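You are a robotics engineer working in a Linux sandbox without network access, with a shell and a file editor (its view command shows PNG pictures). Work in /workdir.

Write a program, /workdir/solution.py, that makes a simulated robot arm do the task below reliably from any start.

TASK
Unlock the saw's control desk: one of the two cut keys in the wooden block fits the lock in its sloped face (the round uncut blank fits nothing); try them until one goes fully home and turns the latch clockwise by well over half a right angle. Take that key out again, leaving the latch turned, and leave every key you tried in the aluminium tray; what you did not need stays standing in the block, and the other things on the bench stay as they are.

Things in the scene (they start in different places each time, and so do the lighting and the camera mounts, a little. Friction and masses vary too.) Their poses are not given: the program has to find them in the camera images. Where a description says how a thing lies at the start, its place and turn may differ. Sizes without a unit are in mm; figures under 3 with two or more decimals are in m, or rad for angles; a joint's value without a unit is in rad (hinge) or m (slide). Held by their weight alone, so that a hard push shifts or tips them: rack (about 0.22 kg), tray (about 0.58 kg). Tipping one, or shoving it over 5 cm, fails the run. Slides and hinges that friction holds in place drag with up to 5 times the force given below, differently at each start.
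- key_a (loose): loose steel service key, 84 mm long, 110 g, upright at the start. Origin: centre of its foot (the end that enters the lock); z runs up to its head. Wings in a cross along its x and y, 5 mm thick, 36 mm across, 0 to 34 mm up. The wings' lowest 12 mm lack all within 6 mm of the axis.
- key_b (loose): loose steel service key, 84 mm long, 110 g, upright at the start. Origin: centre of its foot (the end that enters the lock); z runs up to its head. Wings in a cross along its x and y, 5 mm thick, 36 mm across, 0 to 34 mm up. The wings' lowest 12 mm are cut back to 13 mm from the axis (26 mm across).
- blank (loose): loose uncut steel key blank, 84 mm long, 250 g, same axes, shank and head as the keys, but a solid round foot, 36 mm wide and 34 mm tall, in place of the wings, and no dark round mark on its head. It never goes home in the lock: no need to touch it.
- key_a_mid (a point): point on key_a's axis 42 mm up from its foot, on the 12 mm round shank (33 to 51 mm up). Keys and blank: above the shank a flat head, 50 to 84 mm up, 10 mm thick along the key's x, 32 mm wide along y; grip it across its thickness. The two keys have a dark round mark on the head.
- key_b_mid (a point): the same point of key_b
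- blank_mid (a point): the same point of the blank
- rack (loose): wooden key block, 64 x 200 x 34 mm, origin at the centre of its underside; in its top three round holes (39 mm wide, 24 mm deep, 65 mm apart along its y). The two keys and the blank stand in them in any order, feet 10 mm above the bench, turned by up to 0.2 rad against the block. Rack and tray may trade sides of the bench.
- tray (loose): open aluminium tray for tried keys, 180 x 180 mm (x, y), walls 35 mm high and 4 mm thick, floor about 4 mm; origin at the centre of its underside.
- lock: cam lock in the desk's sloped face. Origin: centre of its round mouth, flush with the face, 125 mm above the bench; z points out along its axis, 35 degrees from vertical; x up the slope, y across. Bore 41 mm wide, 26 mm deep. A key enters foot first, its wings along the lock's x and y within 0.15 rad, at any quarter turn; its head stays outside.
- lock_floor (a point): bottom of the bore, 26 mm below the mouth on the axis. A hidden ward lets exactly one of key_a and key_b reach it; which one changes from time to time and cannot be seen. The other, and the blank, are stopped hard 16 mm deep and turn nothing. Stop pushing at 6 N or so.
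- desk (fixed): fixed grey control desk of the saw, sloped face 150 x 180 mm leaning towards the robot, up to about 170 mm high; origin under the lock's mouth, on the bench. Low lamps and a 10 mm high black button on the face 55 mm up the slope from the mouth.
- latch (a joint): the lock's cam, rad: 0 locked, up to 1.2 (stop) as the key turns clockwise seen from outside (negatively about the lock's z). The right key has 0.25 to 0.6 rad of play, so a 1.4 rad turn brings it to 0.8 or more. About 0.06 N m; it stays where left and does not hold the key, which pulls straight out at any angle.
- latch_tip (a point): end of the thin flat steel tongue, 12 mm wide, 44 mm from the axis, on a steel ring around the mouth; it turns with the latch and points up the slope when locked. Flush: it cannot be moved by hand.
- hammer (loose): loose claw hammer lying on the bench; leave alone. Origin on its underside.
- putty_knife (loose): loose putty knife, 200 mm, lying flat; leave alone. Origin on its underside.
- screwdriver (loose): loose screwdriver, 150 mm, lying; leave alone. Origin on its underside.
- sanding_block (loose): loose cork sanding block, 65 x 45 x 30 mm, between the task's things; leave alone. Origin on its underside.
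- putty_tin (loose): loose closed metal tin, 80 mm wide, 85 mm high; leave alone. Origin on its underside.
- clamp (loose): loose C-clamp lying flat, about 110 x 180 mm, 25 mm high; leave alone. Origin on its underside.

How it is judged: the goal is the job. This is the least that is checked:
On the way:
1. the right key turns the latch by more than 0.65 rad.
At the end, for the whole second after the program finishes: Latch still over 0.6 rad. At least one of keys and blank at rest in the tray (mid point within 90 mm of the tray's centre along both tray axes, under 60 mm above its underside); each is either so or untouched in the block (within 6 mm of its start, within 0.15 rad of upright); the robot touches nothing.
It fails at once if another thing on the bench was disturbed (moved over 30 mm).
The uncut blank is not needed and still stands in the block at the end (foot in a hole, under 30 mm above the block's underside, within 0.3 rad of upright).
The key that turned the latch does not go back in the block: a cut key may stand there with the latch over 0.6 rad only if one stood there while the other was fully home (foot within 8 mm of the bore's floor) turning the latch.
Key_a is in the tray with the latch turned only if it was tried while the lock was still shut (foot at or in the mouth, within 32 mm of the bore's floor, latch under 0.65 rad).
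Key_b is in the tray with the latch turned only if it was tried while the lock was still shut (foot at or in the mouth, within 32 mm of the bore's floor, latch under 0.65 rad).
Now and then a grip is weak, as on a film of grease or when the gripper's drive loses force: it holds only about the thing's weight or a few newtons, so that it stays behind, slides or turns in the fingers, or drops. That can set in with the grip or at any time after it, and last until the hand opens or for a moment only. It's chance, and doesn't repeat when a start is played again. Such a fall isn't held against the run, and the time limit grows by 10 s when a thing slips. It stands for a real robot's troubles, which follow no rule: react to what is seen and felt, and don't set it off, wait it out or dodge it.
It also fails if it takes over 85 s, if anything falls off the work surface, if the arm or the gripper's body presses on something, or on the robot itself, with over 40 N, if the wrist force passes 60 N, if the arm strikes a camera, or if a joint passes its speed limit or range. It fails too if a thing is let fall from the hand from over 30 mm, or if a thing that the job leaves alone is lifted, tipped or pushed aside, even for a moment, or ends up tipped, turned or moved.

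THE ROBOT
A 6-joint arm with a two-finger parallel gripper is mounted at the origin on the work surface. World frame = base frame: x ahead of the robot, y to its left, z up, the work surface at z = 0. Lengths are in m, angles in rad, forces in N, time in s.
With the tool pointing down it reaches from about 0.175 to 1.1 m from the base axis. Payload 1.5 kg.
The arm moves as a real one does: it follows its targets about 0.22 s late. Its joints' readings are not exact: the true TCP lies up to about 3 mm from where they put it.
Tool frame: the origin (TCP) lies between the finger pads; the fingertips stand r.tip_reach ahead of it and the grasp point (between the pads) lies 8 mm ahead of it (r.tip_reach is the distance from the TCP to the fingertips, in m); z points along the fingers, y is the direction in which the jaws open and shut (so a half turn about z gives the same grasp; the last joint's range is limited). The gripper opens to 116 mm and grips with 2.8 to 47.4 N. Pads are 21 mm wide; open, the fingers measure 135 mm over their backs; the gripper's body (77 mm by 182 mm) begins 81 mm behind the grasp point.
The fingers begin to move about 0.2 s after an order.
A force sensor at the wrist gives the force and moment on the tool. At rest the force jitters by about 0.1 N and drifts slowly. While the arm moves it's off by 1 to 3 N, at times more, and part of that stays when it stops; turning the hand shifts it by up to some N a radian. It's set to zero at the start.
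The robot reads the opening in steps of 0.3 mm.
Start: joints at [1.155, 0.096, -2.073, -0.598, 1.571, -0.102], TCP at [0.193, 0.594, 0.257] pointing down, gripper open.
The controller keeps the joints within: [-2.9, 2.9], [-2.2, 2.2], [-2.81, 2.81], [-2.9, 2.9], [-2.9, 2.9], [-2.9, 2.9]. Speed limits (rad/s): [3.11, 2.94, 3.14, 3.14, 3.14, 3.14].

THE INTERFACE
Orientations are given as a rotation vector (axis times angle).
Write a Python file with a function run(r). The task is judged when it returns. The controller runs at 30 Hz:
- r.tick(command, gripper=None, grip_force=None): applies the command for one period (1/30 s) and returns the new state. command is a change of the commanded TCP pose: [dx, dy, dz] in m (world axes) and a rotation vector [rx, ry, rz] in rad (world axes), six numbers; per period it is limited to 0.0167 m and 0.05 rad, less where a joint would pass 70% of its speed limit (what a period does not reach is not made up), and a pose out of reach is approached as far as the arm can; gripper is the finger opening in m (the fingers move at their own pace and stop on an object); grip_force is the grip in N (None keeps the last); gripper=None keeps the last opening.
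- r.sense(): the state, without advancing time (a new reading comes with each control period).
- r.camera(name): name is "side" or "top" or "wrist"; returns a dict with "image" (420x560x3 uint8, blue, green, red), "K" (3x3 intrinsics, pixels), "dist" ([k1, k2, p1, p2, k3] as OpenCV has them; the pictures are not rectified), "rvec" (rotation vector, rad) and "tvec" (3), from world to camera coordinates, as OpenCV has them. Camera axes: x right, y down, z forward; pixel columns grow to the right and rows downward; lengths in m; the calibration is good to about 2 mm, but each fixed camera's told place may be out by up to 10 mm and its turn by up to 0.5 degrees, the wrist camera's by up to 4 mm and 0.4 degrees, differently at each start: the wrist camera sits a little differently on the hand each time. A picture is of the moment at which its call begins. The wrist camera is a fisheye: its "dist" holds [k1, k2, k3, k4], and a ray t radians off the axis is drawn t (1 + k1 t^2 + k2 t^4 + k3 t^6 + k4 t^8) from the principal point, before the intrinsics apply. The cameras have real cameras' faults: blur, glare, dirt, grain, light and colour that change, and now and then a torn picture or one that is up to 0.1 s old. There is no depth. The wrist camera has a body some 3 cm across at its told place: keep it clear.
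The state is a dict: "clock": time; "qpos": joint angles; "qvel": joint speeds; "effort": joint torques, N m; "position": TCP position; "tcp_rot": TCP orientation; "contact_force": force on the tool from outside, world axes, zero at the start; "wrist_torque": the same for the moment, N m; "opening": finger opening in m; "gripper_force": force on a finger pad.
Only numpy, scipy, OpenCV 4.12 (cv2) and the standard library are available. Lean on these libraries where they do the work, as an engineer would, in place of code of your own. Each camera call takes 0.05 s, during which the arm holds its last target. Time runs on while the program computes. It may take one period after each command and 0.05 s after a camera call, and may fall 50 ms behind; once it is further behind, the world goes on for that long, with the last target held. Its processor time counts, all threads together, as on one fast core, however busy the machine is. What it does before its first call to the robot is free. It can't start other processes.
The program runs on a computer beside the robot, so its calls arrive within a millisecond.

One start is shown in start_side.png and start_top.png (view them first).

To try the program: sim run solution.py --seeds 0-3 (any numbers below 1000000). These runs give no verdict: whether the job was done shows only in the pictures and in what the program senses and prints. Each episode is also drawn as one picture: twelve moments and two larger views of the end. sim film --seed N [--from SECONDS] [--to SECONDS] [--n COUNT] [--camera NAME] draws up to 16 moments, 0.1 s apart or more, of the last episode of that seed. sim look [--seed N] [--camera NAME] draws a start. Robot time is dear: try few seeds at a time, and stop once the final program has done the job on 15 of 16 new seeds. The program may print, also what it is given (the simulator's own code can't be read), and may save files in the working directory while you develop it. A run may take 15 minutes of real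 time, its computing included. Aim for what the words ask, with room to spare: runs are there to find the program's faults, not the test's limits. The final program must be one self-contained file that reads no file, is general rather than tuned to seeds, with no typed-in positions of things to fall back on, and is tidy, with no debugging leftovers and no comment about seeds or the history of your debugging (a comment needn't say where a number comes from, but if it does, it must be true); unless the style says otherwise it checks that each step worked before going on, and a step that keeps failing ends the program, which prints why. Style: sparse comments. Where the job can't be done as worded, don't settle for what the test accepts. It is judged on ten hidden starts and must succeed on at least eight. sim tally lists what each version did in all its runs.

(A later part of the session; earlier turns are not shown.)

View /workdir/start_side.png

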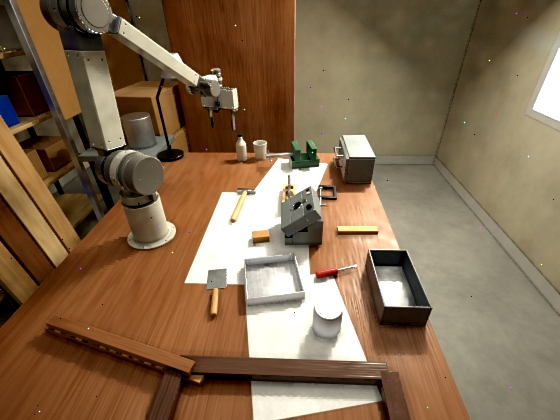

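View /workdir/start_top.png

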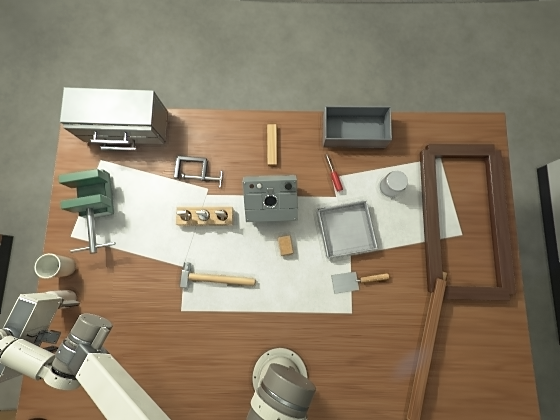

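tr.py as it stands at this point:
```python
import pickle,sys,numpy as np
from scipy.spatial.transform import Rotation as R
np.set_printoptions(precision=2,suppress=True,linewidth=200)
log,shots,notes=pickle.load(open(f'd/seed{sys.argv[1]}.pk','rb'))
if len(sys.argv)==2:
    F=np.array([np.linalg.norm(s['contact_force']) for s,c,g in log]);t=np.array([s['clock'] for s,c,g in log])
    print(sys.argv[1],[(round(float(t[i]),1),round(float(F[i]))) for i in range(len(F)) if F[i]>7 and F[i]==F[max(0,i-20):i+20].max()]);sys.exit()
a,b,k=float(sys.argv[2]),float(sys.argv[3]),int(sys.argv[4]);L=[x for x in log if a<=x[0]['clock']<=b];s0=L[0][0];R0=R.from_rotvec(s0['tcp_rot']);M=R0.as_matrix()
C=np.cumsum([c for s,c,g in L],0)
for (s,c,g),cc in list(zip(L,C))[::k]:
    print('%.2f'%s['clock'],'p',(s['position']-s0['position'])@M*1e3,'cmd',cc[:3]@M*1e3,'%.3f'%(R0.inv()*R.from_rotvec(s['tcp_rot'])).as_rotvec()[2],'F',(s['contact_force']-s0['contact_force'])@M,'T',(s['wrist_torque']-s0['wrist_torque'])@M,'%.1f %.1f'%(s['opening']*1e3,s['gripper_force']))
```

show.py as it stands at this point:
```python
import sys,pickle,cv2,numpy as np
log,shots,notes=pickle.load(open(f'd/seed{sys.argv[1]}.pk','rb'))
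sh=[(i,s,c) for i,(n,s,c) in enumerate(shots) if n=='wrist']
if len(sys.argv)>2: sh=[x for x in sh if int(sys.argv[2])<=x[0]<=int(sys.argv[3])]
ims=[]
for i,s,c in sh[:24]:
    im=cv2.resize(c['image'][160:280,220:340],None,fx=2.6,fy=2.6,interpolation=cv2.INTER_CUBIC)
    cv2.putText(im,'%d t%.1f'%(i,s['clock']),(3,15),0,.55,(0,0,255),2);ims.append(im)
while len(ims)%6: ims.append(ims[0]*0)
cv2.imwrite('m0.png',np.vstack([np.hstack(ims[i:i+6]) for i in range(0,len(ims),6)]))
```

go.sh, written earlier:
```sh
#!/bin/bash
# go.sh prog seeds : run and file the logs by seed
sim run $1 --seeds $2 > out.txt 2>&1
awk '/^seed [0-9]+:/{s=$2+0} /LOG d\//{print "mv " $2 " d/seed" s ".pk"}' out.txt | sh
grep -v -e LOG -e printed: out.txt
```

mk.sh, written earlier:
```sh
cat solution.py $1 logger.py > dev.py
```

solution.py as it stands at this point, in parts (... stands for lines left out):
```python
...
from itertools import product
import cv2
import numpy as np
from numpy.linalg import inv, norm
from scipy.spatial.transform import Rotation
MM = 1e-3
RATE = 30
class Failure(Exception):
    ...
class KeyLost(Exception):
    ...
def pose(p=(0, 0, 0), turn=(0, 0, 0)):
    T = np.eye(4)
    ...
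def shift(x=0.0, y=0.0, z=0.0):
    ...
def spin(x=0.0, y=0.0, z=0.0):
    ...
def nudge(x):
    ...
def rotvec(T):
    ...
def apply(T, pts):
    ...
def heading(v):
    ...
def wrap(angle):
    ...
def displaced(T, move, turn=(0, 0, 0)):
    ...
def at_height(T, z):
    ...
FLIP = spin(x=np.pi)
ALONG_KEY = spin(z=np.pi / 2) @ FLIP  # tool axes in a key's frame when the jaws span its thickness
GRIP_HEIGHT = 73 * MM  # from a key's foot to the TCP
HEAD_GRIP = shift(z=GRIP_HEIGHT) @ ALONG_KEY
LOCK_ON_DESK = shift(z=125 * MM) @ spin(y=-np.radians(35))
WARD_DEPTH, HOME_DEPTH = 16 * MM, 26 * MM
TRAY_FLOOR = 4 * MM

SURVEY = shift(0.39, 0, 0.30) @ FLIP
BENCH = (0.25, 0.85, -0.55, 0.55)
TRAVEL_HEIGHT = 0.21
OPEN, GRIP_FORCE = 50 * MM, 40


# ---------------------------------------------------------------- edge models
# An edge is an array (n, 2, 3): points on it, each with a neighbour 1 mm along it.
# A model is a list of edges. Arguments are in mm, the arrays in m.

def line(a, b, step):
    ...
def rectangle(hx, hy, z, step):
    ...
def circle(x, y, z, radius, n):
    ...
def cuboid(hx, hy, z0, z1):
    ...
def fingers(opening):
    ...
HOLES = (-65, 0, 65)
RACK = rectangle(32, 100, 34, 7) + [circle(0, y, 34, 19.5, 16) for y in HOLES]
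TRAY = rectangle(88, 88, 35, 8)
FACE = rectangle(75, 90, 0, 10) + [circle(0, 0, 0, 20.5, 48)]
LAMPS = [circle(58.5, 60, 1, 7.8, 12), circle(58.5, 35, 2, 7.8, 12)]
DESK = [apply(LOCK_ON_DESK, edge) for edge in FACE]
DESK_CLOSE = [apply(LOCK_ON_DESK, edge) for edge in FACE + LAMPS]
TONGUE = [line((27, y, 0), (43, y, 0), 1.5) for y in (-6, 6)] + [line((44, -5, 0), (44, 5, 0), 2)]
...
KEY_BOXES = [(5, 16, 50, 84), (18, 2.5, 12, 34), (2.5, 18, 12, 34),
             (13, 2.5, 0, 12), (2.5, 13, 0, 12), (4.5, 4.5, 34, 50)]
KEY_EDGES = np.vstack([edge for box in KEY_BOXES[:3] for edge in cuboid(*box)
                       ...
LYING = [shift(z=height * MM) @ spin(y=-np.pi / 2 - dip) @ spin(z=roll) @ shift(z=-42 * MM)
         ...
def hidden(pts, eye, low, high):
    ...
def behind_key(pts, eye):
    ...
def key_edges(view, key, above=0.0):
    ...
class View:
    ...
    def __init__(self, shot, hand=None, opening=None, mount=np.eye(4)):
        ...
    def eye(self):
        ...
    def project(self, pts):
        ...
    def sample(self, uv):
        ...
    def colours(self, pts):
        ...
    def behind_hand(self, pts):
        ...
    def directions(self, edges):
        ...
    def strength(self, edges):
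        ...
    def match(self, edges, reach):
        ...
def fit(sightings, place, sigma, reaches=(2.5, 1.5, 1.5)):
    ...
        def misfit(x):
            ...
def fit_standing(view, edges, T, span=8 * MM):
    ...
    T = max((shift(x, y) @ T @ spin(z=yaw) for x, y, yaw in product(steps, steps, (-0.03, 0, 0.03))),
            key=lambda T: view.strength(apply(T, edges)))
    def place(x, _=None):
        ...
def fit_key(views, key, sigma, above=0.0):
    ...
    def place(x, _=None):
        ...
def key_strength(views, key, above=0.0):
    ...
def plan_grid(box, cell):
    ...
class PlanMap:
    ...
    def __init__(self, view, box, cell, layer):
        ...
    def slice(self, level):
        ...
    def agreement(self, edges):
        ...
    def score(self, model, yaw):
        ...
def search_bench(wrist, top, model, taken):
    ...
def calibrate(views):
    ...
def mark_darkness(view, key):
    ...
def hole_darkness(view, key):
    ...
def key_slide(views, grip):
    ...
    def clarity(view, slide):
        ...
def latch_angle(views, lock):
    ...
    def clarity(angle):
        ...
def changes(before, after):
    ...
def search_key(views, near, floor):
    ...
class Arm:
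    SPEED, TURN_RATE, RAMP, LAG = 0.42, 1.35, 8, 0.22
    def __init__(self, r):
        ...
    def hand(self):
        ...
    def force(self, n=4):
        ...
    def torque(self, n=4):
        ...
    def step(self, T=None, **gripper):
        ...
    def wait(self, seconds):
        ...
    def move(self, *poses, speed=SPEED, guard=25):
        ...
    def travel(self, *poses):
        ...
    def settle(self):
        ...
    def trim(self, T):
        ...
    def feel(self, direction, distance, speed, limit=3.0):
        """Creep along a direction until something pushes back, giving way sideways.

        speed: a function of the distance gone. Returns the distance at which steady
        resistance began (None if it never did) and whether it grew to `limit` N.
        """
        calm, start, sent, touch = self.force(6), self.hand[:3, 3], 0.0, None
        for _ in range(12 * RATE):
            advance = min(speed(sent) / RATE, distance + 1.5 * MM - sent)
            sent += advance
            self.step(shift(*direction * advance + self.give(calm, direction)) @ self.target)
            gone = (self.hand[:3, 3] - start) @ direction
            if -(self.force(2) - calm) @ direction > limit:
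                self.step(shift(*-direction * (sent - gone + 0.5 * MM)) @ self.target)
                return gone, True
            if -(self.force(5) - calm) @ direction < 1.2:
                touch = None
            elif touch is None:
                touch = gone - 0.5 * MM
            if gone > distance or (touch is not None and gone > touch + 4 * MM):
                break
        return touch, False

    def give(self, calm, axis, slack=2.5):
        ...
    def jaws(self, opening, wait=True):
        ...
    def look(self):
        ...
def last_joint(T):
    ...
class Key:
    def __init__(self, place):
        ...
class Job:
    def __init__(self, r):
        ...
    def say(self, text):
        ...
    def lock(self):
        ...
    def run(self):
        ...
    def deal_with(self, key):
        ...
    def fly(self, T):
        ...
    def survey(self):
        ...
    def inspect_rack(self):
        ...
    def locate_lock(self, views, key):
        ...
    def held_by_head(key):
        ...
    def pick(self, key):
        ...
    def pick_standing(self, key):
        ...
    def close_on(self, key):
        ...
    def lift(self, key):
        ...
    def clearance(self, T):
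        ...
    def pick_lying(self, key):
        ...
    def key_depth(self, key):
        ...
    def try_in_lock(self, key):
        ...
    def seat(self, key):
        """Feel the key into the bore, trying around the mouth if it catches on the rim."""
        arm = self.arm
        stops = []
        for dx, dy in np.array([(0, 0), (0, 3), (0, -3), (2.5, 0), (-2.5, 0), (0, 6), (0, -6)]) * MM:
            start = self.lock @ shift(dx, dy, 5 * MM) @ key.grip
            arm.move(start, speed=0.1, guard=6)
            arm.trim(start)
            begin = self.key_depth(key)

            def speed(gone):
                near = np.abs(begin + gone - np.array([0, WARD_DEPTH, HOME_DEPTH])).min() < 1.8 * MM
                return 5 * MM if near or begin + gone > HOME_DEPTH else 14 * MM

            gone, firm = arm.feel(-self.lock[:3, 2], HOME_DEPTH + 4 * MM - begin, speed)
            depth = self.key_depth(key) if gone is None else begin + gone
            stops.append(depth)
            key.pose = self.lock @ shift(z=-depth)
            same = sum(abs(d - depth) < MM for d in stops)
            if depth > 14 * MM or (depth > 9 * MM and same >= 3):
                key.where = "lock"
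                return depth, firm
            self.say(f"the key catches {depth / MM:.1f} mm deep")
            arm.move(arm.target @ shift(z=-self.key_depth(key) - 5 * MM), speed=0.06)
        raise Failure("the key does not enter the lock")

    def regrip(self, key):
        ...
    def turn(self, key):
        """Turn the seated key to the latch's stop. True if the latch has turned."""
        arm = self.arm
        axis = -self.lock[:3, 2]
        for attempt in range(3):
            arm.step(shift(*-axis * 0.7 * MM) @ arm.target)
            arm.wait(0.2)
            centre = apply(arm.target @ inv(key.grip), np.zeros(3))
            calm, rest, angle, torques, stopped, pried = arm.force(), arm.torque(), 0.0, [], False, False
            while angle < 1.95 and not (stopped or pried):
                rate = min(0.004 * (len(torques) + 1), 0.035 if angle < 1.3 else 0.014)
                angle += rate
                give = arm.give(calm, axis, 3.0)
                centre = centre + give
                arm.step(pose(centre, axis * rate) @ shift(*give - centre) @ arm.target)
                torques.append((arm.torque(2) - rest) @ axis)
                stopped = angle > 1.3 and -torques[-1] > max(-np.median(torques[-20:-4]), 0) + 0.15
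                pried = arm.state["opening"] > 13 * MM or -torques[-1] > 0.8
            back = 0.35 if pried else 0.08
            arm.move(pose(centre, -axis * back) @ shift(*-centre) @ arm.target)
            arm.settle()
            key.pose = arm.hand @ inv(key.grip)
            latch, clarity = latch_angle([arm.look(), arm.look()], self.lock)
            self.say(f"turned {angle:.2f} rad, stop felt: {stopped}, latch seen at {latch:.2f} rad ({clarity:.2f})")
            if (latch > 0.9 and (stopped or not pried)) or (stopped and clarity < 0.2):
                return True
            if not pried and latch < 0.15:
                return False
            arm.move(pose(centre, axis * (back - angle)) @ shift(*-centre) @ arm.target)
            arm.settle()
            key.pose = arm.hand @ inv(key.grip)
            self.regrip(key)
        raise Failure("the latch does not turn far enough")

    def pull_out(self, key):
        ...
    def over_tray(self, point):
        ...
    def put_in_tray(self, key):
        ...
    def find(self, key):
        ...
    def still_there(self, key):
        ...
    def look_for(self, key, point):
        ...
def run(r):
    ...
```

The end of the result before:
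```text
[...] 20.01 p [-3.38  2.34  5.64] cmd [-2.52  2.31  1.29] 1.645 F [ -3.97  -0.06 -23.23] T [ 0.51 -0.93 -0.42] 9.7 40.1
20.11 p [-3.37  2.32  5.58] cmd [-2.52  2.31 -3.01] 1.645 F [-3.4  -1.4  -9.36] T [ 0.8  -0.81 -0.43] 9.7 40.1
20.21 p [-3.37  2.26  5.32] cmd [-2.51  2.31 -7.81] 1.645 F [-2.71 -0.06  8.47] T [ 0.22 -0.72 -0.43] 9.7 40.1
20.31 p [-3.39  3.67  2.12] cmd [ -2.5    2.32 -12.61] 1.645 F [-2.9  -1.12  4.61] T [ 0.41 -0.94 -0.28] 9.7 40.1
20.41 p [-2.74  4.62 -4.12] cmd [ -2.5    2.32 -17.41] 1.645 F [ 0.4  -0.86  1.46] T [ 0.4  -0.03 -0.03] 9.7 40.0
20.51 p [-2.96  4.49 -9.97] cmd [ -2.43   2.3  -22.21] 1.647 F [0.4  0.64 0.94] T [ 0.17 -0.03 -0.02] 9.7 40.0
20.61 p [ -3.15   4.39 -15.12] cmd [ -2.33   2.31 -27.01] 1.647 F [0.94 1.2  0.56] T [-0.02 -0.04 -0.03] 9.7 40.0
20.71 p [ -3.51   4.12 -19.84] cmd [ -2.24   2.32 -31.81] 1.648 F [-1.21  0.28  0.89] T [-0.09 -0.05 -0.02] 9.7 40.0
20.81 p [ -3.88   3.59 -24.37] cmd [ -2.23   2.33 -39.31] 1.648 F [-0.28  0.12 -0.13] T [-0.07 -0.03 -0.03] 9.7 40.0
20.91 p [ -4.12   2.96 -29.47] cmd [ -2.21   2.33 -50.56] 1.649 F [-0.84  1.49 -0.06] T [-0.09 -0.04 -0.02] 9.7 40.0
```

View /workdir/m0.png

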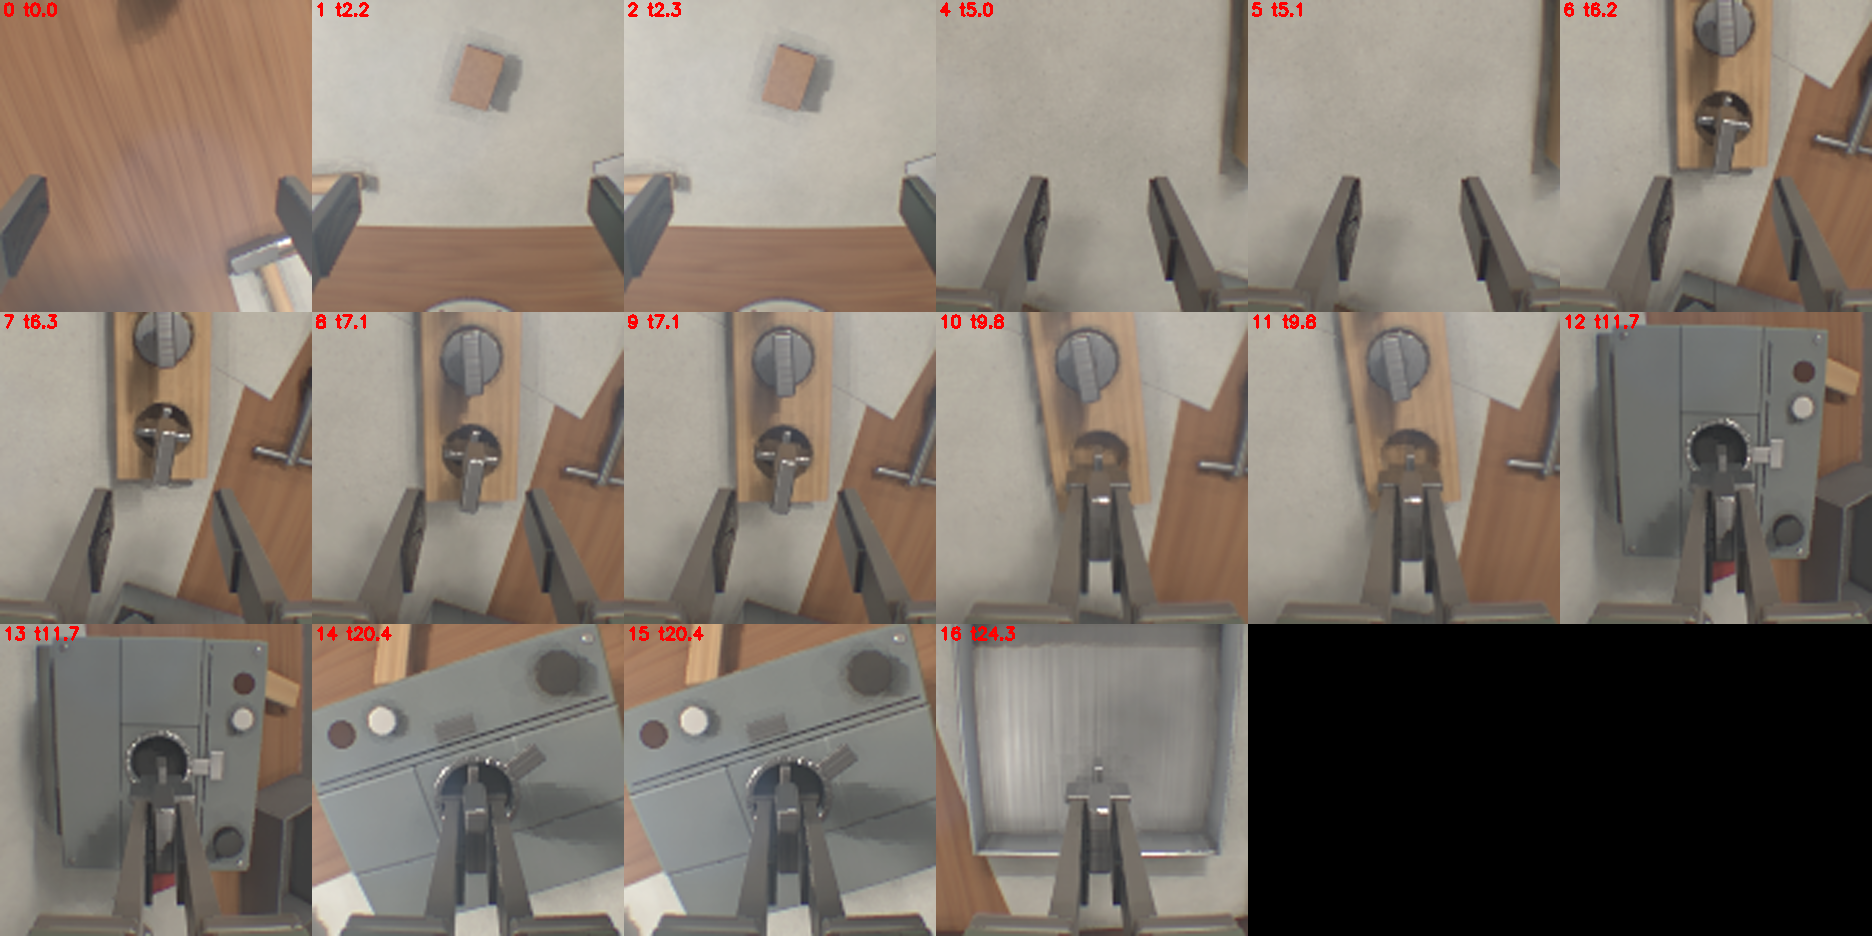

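```bash
cd /workdir; python3 - <<'E'
s=open('solution.py').read()
def rep(a,b):
    global s
    assert s.count(a)==1,(a,s.count(a)); s=s.replace(a,b)
rep("50 * MM, 40","50 * MM, 45")
rep("limit=3.0","limit=2.5")
rep('''                self.step(shift(*-direction * (sent - gone + 0.5 * MM)) @ self.target)
                return gone, True
''','''                self.step(shift(*-direction * (sent - gone + 2 * MM)) @ self.target)
                self.wait(0.15)
                for _ in range(12):
                    if -(self.force(2) - calm) @ direction < limit:
                        break
                    self.step(shift(*-direction * 0.2 * MM) @ self.target)
                return gone, True
''')
rep('''                near = np.abs(begin + gone - np.array([0, WARD_DEPTH, HOME_DEPTH])).min() < 1.8 * MM
                return 5 * MM if near or begin + gone > HOME_DEPTH else 14 * MM
''','''                ahead = np.array([0, WARD_DEPTH, HOME_DEPTH]) - begin - gone
                return 5 * MM if np.any(np.abs(ahead - MM) < 2 * MM) or ahead[-1] < 0 else 15 * MM
''')
rep("depth > 14 * MM or","depth > 13.3 * MM or")
rep('''            arm.step(shift(*-axis * 0.7 * MM) @ arm.target)
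            arm.wait(0.2)
            centre = apply(arm.target @ inv(key.grip), np.zeros(3))
''','''            centre = start = (arm.target @ inv(key.grip))[:3, 3]
''')
rep('''                give = arm.give(calm, axis, 3.0)
''','''                give = arm.give(calm, axis, 3.0)
                if (calm - arm.force(3)) @ axis > 4:
                    give = give - axis * 0.1 * MM
                if norm(centre + give - start) > 3.5 * MM:
                    give = np.zeros(3)
''')
open('solution.py','w').write(s)
E
sh mk.sh; ./go.sh dev.py 6-13 | grep -v drawn;for s in $(seq 6 13); do python3 tr.py $s; done
```

```text
seed 6: ran (29.75 s, 0.53 s of it while the program computed)
  peaks (forces smoothed over 0.04 s; joint_speed as a share of its limit): {'wrist_N': 9.0, 'joint_speed': 0.55}
      5.9 s  the blank is in hole 0; marks [-0.02  0.3   0.3 ], holes [-4.94 -4.45 -4.26]
      7.0 s  pick rack clarity 0.32 [ 2.87980132e-01 -3.68051176e-01  4.57940387e-05]
      9.6 s  lift slide 1 force 45.0
     11.8 s  lock slide -2
     17.2 s  the key stops 25.1 mm deep
     20.4 s  turned 1.75 rad, stop felt: True, latch seen at 1.26 rad (0.56)
     24.1 s  tray slide 1
     26.6 s  set down 0.03850724643385056 True
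     28.4 s  done: the latch is turned and the tried keys are in the tray
seed 7: ran (62.13 s, 0.59 s of it while the program computed)
  peaks (forces smoothed over 0.04 s; joint_speed as a share of its limit): {'wrist_N': 15.89, 'joint_speed': 0.53}
      6.2 s  the blank is in hole 0; marks [0.01 0.18 0.19], holes [-4.8  -4.26 -4.42]
      7.4 s  pick rack clarity 0.34 [ 3.46181650e-01 -2.61206179e-01  3.43913697e-05]
     10.0 s  the key is not in the fingers
     10.6 s  still there? 0.33
     11.2 s  pick rack clarity 0.35 [ 1.69209184e-01 -3.41230539e-01  4.75942937e-05]
     13.8 s  lift slide 1 force 45.0
     15.9 s  lock slide 0
     19.3 s  the key catches 10.4 mm deep
     23.0 s  the key catches 10.2 mm deep
     25.3 s  the key catches -5.5 mm deep
     27.2 s  the key catches -5.0 mm deep
     30.8 s  the key stops 10.4 mm deep
     33.8 s  tray slide 2
     35.6 s  set down 0.03295359483991764 True
     39.4 s  pick rack clarity 0.35 [-3.41824945e-01 -4.71010811e-01  6.12977015e-05]
     42.1 s  lift slide -1 force 45.0
     44.4 s  lock slide -1
     49.7 s  the key stops 25.2 mm deep
     52.9 s  turned 1.75 rad, stop felt: True, latch seen at 1.22 rad (0.41)
     56.5 s  tray slide -2
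     59.0 s  set down 0.039231253813099734 True
     60.8 s  done: the latch is turned and the tried keys are in the tray
seed 8: ran (29.59 s, 0.54 s of it while the program computed)
  peaks (forces smoothed over 0.04 s; joint_speed as a share of its limit): {'wrist_N': 10.37, 'joint_speed': 0.56}
      5.9 s  the blank is in hole 1; marks [ 0.27 -0.01  0.27], holes [-4.7  -4.98 -4.43]
      6.8 s  pick rack clarity 0.34 [ 2.38548454e-01 -3.27485454e-01  3.79134190e-05]
      9.5 s  lift slide -1 force 45.0
     11.4 s  lock slide -2
     17.1 s  the key stops 26.7 mm deep
     20.3 s  turned 1.77 rad, stop felt: True, latch seen at 1.22 rad (0.61)
     23.9 s  tray slide 1
     26.5 s  set down 0.03935823349980043 True
     28.3 s  done: the latch is turned and the tried keys are in the tray
seed 9: ran (47.53 s, 0.53 s of it while the program computed)
  peaks (forces smoothed over 0.04 s; joint_speed as a share of its limit): {'wrist_N': 9.94, 'joint_speed': 0.57}
      5.9 s  the blank is in hole 0; marks [0.   0.15 0.19], holes [-4.81 -4.53 -4.66]
      7.0 s  pick rack clarity 0.36 [-3.50528958e-01 -1.73797357e-01  1.94889927e-05]
      9.7 s  lift slide -2 force 44.9
     11.8 s  lock slide 1
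     15.8 s  the key stops 14.7 mm deep
     18.9 s  tray slide -2
     21.3 s  set down 0.039603918688510556 True
     25.4 s  pick rack clarity 0.33 [-7.26243423e-02 -1.54999895e-01  1.83524584e-05]
     28.1 s  lift slide -2 force 45.0
     30.4 s  lock slide 1
     35.5 s  the key stops 24.3 mm deep
     38.7 s  turned 1.74 rad, stop felt: True, latch seen at 1.08 rad (0.21)
     42.0 s  tray slide -2
     44.4 s  set down 0.039274507908384035 True
     46.2 s  done: the latch is turned and the tried keys are in the tray
seed 10: ran (29.59 s, 0.57 s of it while the program computed)
  peaks (forces smoothed over 0.04 s; joint_speed as a share of its limit): {'wrist_N': 8.65, 'joint_speed': 0.56}
      5.9 s  the blank is in hole 1; marks [0.37 0.   0.4 ], holes [-4.09 -4.65 -4.01]
      6.7 s  pick rack clarity 0.41 [ 1.65537023e-01  8.73332712e-02 -9.75962752e-06]
      9.3 s  lift slide -1 force 44.9
     11.2 s  lock slide 1
     17.0 s  the key stops 27.6 mm deep
     20.3 s  turned 1.78 rad, stop felt: True, latch seen at 1.14 rad (0.21)
     24.0 s  tray slide -2
     26.5 s  set down 0.03926155659760883 True
     28.3 s  done: the latch is turned and the tried keys are in the tray
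seed 11: ran (47.58 s, 0.62 s of it while the program computed)
  peaks (forces smoothed over 0.04 s; joint_speed as a share of its limit): {'wrist_N': 11.28, 'joint_speed': 0.54}
      6.0 s  the blank is in hole 1; marks [ 0.36 -0.02  0.42], holes [-4.58 -5.01 -4.21]
      6.9 s  pick rack clarity 0.35 [ 2.60282738e-01  1.21111298e-01 -2.06707412e-05]
      9.6 s  lift slide 1 force 44.8
     11.5 s  lock slide -2
     15.5 s  the key stops 15.1 mm deep
     18.5 s  tray slide 1
     21.1 s  set down 0.039187542284342014 True
     24.8 s  pick rack clarity 0.36 [ 2.60205449e-01 -1.38750123e-01  1.59229989e-05]
     27.5 s  lift slide -2 force 44.9
     29.6 s  lock slide -1
     34.8 s  the key stops 24.1 mm deep
     37.9 s  turned 1.74 rad, stop felt: True, latch seen at 1.04 rad (0.27)
     41.9 s  tray slide 1
     44.5 s  set down 0.038853163153833525 True
     46.3 s  done: the latch is turned and the tried keys are in the tray
seed 12: ran (29.11 s, 0.56 s of it while the program computed)
  peaks (forces smoothed over 0.04 s; joint_speed as a share of its limit): {'wrist_N': 10.51, 'joint_speed': 0.54}
      6.1 s  the blank is in hole 2; marks [0.39 0.43 0.  ], holes [-4.05 -3.78 -4.9 ]
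      6.9 s  pick rack clarity 0.38 [-1.10791118e-02  6.88101604e-03 -4.70067307e-06]
      9.6 s  lift slide 0 force 45.0
     11.5 s  lock slide -1
     16.7 s  the key stops 24.7 mm deep
     19.9 s  turned 1.77 rad, stop felt: True, latch seen at 1.22 rad (0.26)
     23.7 s  tray slide -2
     26.0 s  set down 0.03779189502300455 True
     27.8 s  done: the latch is turned and the tried keys are in the tray
seed 13: ran (29.23 s, 0.52 s of it while the program computed)
  peaks (forces smoothed over 0.04 s; joint_speed as a share of its limit): {'wrist_N': 13.92, 'joint_speed': 0.6}
      5.9 s  the blank is in hole 2; marks [0.29 0.36 0.01], holes [-4.24 -3.96 -5.45]
      6.8 s  pick rack clarity 0.37 [ 2.74831898e-02  1.26140600e-01 -1.85142228e-05]
      9.4 s  lift slide 1 force 44.7
     11.3 s  lock slide 1
     16.5 s  the key stops 24.4 mm deep
     20.2 s  turned 1.95 rad, stop felt: False, latch seen at 1.10 rad (0.25)
     24.0 s  tray slide -2
     26.1 s  set down 0.037156656687769865 True
     27.9 s  done: the latch is turned and the tried keys are in the tray
8 run
6 [(16.7, 9), (17.9, 8), (20.2, 7), (26.1, 9)]
7 [(19.0, 13), (22.7, 18), (24.2, 9), (24.9, 14), (26.7, 13), (30.5, 18), (35.3, 7), (49.3, 9), (50.5, 8), (58.5, 8)]
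8 [(16.6, 8), (17.9, 8), (19.8, 11), (26.0, 7)]
9 [(16.0, 7), (35.0, 11), (36.6, 9), (38.9, 10), (43.9, 9)]
10 [(16.6, 7), (18.6, 7), (20.5, 10)]
11 [(20.6, 7), (34.3, 9), (35.6, 13), (37.3, 12), (38.2, 12), (44.0, 8)]
12 [(16.3, 8), (17.4, 9), (20.1, 11), (25.8, 7)]
13 [(16.0, 13), (16.8, 14), (17.6, 15), (19.9, 12), (25.8, 8)]
```

```bash
cd /workdir; python3 tr.py 7 7.4 16 4; python3 show.py 7 8 31
```

View /workdir/m0.png

```text
7.44 p [0. 0. 0.] cmd [-0.   0.   0.4] 0.000 F [0. 0. 0.] T [0. 0. 0.] 50.0 0.0
7.58 p [ 0.42 -0.17  0.52] cmd [-0.05  0.05  6.03] 0.002 F [ 0.    0.08 -0.32] T [ 0. -0.  0.] 50.0 0.0
7.71 p [0.87 0.51 3.26] cmd [-0.13  0.15 17.68] 0.015 F [-0.16  0.41 -0.41] T [ 0. -0. -0.] 50.0 0.0
7.84 p [ 1.35  2.15 10.43] cmd [-0.23  0.27 30.54] 0.045 F [-0.72  0.69  0.66] T [ 0.   -0.02 -0.  ] 50.0 0.0
7.97 p [ 1.67  3.62 21.13] cmd [-0.31  0.36 40.98] 0.085 F [-0.33 -0.53 -1.84] T [0.01 0.   0.  ] 50.0 0.0
8.11 p [ 1.81  4.25 31.93] cmd [-0.34  0.39 45.  ] 0.124 F [0.06 0.31 0.56] T [-0.01 -0.   -0.01] 50.0 0.0
8.24 p [ 1.26  2.06 40.46] cmd [-0.34  0.39 45.  ] 0.148 F [-0.81  0.13  0.44] T [ 0.01 -0.02 -0.  ] 50.0 0.0
8.38 p [ 1.02  1.03 43.43] cmd [-0.34  0.39 45.  ] 0.159 F [-0.33  0.07  0.78] T [ 0.01 -0.    0.  ] 50.0 0.0
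8.51 p [ 0.96  1.09 43.85] cmd [-0.34  0.39 45.  ] 0.163 F [-0.26  0.07 -0.31] T [ 0.01 -0.02  0.  ] 50.0 0.0
8.64 p [ 0.89  0.92 44.26] cmd [-0.61  0.11 45.71] 0.164 F [-0.13  0.29 -0.04] T [-0.   -0.02 -0.  ] 50.0 0.0
8.78 p [ 0.79  0.53 44.98] cmd [-0.86 -0.08 46.21] 0.165 F [-0.46  0.02 -0.22] T [ 0.01 -0.01 -0.  ] 50.0 0.0
8.91 p [ 0.7   0.13 45.74] cmd [-0.97 -0.11 46.35] 0.165 F [-0.3   0.23 -0.05] T [-0.   -0.   -0.01] 50.0 0.0
9.04 p [ 0.64 -0.1  46.16] cmd [-0.97 -0.11 46.35] 0.165 F [-0.12  0.08 -0.22] T [ 0.   -0.01  0.  ] 50.0 0.0
9.18 p [ 0.56 -0.09 46.24] cmd [-0.97 -0.11 46.35] 0.165 F [-0.19  0.04  0.22] T [-0.01  0.   -0.01] 37.9 0.0
9.31 p [ 0.56 -0.09 46.25] cmd [-0.97 -0.11 46.35] 0.165 F [-0.17  0.03  0.09] T [ 0.01 -0.01  0.  ] 20.9 0.0
9.44 p [ 0.56 -0.09 46.25] cmd [-0.97 -0.11 46.35] 0.165 F [-0.19 -0.15 -0.16] T [ 0.03  0.03 -0.01] 9.7 45.0
9.57 p [ 0.57 -0.1  46.27] cmd [-0.96 -0.11 37.91] 0.165 F [ 0.08  0.09 -0.07] T [0.03 0.03 0.01] 9.7 45.0
9.71 p [ 0.41 -0.68 44.62] cmd [-0.92 -0.14 15.41] 0.165 F [0.39 0.19 1.4 ] T [-0.03 -0.    0.  ] 10.0 3.0
9.84 p [-0.01 -2.49 30.66] cmd [-0.89 -0.15  1.35] 0.165 F [0.32 1.21 0.36] T [-0.22 -0.04 -0.  ] 10.3 2.9
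9.97 p [-0.1  -3.08 13.2 ] cmd [-0.89 -0.15  1.35] 0.165 F [-0.54  0.27 -0.07] T [ 0.02 -0.    0.  ] 4.7 0.0
10.11 p [ 0.3  -1.51  4.73] cmd [-0.66  0.03  0.84] 0.165 F [ 0.03  0.18 -0.1 ] T [-0.    0.   -0.01] 0.6 0.0
10.24 p [ 0.45 -0.89  2.93] cmd [-0.34  0.28  0.17] 0.165 F [-0.02  0.1   0.24] T [-0.01 -0.01  0.01] 5.0 0.0
10.38 p [ 0.56 -0.48  1.97] cmd [-0.26  0.35 -0.  ] 0.165 F [-0.29 -0.49  0.15] T [ 0.01 -0.01  0.  ] 21.2 0.0
10.51 p [0.69 0.07 0.88] cmd [-0.26  0.35 -0.  ] 0.165 F [-0.28 -0.23 -0.05] T [-0.   -0.01  0.  ] 38.5 0.0
10.74 p [0.76 0.36 0.2 ] cmd [-0.26  0.35 -0.  ] 0.165 F [-0.03  0.09  0.03] T [ 0.   -0.01  0.  ] 50.0 0.0
10.88 p [0.77 0.42 0.09] cmd [-0.26  0.35 -0.  ] 0.165 F [-0.21 -0.01  0.27] T [-0.   -0.01  0.  ] 50.0 0.0
11.01 p [0.77 0.45 0.02] cmd [-0.26  0.35 -0.  ] 0.165 F [-0.12  0.17  0.1 ] T [-0.01 -0.    0.  ] 50.0 0.0
11.14 p [ 0.79  0.47 -0.02] cmd [-0.26  0.35 -0.  ] 0.165 F [-0.13  0.31  0.41] T [0.   0.01 0.01] 50.0 0.0
11.38 p [ 0.79  0.48 -0.03] cmd [-0.3   0.36  4.02] 0.165 F [ 0.05  0.07 -0.  ] T [-0.01 -0.   -0.  ] 50.0 0.0
11.51 p [0.79 0.49 0.13] cmd [-0.4   0.4  14.46] 0.166 F [ 0.   -0.12 -0.13] T [ 0.   -0.01 -0.  ] 50.0 0.0
11.64 p [1.27 2.61 4.94] cmd [-0.53  0.44 27.32] 0.170 F [ 0.7   0.05 -1.22] T [0.01 0.   0.  ] 50.0 0.0
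11.78 p [ 1.03  4.11 16.66] cmd [-0.64  0.48 38.97] 0.176 F [-0.72 -1.    1.32] T [-0.   -0.02  0.01] 50.0 0.0
11.91 p [ 0.73  3.52 29.81] cmd [-0.7  0.5 44.6] 0.181 F [ 0.81 -0.25 -0.68] T [ 0.   -0.01 -0.  ] 50.0 0.0
12.04 p [ 0.15  1.26 39.92] cmd [-0.7   0.51 45.  ] 0.185 F [0.42 0.14 1.  ] T [-0.   -0.   -0.01] 50.0 0.0
12.18 p [ 0.06  0.88 43.39] cmd [-0.7   0.51 45.  ] 0.187 F [-0.11 -0.15  0.33] T [ 0.01 -0.01 -0.01] 50.0 0.0
12.31 p [ 0.14  1.18 43.86] cmd [-0.7   0.51 45.  ] 0.187 F [-0.21  0.36  0.05] T [-0.   -0.02 -0.  ] 50.0 0.0
12.44 p [ 0.12  1.11 44.21] cmd [-0.81  0.21 45.71] 0.188 F [-0.23 -0.11  0.08] T [ 0.   -0.01  0.  ] 50.0 0.0
12.57 p [ 0.04  0.79 44.94] cmd [-0.89 -0.01 46.23] 0.188 F [-0.44 -0.01 -0.05] T [ 0.   -0.01  0.  ] 50.0 0.0
12.71 p [-0.05  0.41 45.72] cmd [-0.91 -0.05 46.31] 0.188 F [ 0.15 -0.09 -0.18] T [-0.   -0.    0.01] 50.0 0.0
12.84 p [-0.09  0.23 46.13] cmd [-0.91 -0.05 46.31] 0.188 F [ 0.07  0.28 -0.18] T [-0.01  0.    0.  ] 48.5 0.0
12.97 p [-0.1   0.22 46.2 ] cmd [-0.91 -0.05 46.31] 0.188 F [ 0.1   0.24 -0.04] T [-0.01  0.01  0.  ] 33.8 0.0
13.11 p [-0.1   0.22 46.21] cmd [-0.91 -0.05 46.31] 0.188 F [ 0.03  0.2  -0.18] T [-0. -0.  0.] 16.5 0.0
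13.24 p [-0.08  0.21 46.22] cmd [-0.91 -0.05 46.31] 0.188 F [-0.39  0.29 -0.61] T [ 0.   -0.06 -0.01] 9.7 45.0
13.38 p [-0.07  0.22 46.21] cmd [-0.88 -0.06 32.24] 0.188 F [-0.44  0.23 -0.49] T [ 0.01 -0.05 -0.01] 9.7 45.0
13.51 p [-0.4  -1.15 42.66] cmd [-0.84 -0.08  9.74] 0.188 F [-0.44  1.6   2.86] T [-0.52 -0.01  0.02] 9.7 45.0
13.64 p [-0.66 -2.43 25.8 ] cmd [-0.83 -0.09  1.31] 0.188 F [-1.19  0.77  2.  ] T [-0.36 -0.01 -0.  ] 9.7 45.0
13.78 p [-0.68 -2.69 10.29] cmd [-0.83 -0.09  1.31] 0.188 F [-0.66  0.17  0.33] T [0.03 0.01 0.  ] 9.7 45.0
14.01 p [-0.26 -0.98  2.85] cmd [ -0.8   -0.11 -16.17] 0.188 F [-0.22 -0.11  1.89] T [-0.01 -0.01 -0.  ] 9.7 45.0
14.14 p [-0.53 -2.12 -5.84] cmd [ -5.85  -0.7  -56.6 ] 0.188 F [ 0.04 -0.46  1.21] T [ 0.01 -0.    0.  ] 9.7 45.0
14.28 p [ -2.05  -1.32 -33.75] cmd [-36.52  -4.   -82.5 ] 0.188 F [ 1.16 -1.25  1.02] T [-0.    0.1  -0.01] 9.7 45.0
14.41 p [-18.85   3.56 -69.54] cmd [-89.41  -9.63 -86.71] 0.189 F [2.04 2.2  0.02] T [ 0.01  0.12 -0.01] 9.7 45.0
14.54 p [-57.35   1.53 -86.7 ] cmd [-144.    -15.44  -89.25] 0.196 F [0.55 0.44 1.81] T [ 0.08  0.06 -0.02] 9.7 45.0
14.68 p [-107.31   -4.27  -90.84] cmd [-198.6   -21.26  -91.79] 0.207 F [ 1.03 -1.    0.33] T [0.2  0.04 0.01] 9.7 45.0
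14.81 p [-161.1    -9.27  -93.45] cmd [-253.2   -27.07  -94.34] 0.219 F [2.   0.22 0.73] T [ 0.27  0.08 -0.01] 9.7 45.0
14.94 p [-215.8  -14.1  -99. ] cmd [-297.56  -31.79  -96.4 ] 0.231 F [-1.34 -1.07 -4.5 ] T [0.36 0.05 0.01] 9.7 45.0
15.07 p [-265.06  -20.34 -100.52] cmd [-314.62  -33.61  -97.2 ] 0.245 F [-2.25  0.56 -0.19] T [0.46 0.02 0.05] 9.7 45.0
15.21 p [-296.55  -25.95 -100.29] cmd [-315.07  -31.94  -94.74] 0.254 F [-1.36  0.67  1.62] T [0.53 0.05 0.06] 9.7 45.0
15.34 p [-309.19  -27.33 -100.63] cmd [-315.96  -28.61  -89.83] 0.255 F [-0.9  -0.26 -0.23] T [0.52 0.1  0.02] 9.7 45.0
15.47 p [-312.9   -26.52  -96.96] cmd [-316.41  -26.95  -87.38] 0.252 F [ 0.57 -0.09  1.01] T [ 0.5   0.12 -0.  ] 9.7 45.0
15.61 p [-313.83  -26.54  -90.4 ] cmd [-316.41  -26.95  -87.38] 0.250 F [-0.16 -0.61  1.64] T [ 0.54  0.13 -0.01] 9.7 45.0
15.74 p [-314.46  -26.53  -88.25] cmd [-316.41  -26.95  -87.38] 0.250 F [-0.38 -0.11  1.07] T [ 0.52  0.13 -0.  ] 9.7 45.0
15.97 p [-315.22  -26.52  -87.99] cmd [-316.66  -26.3   -86.47] 0.251 F [ 0.06 -0.59  0.54] T [ 0.52  0.14 -0.  ] 10.0 25.3
```

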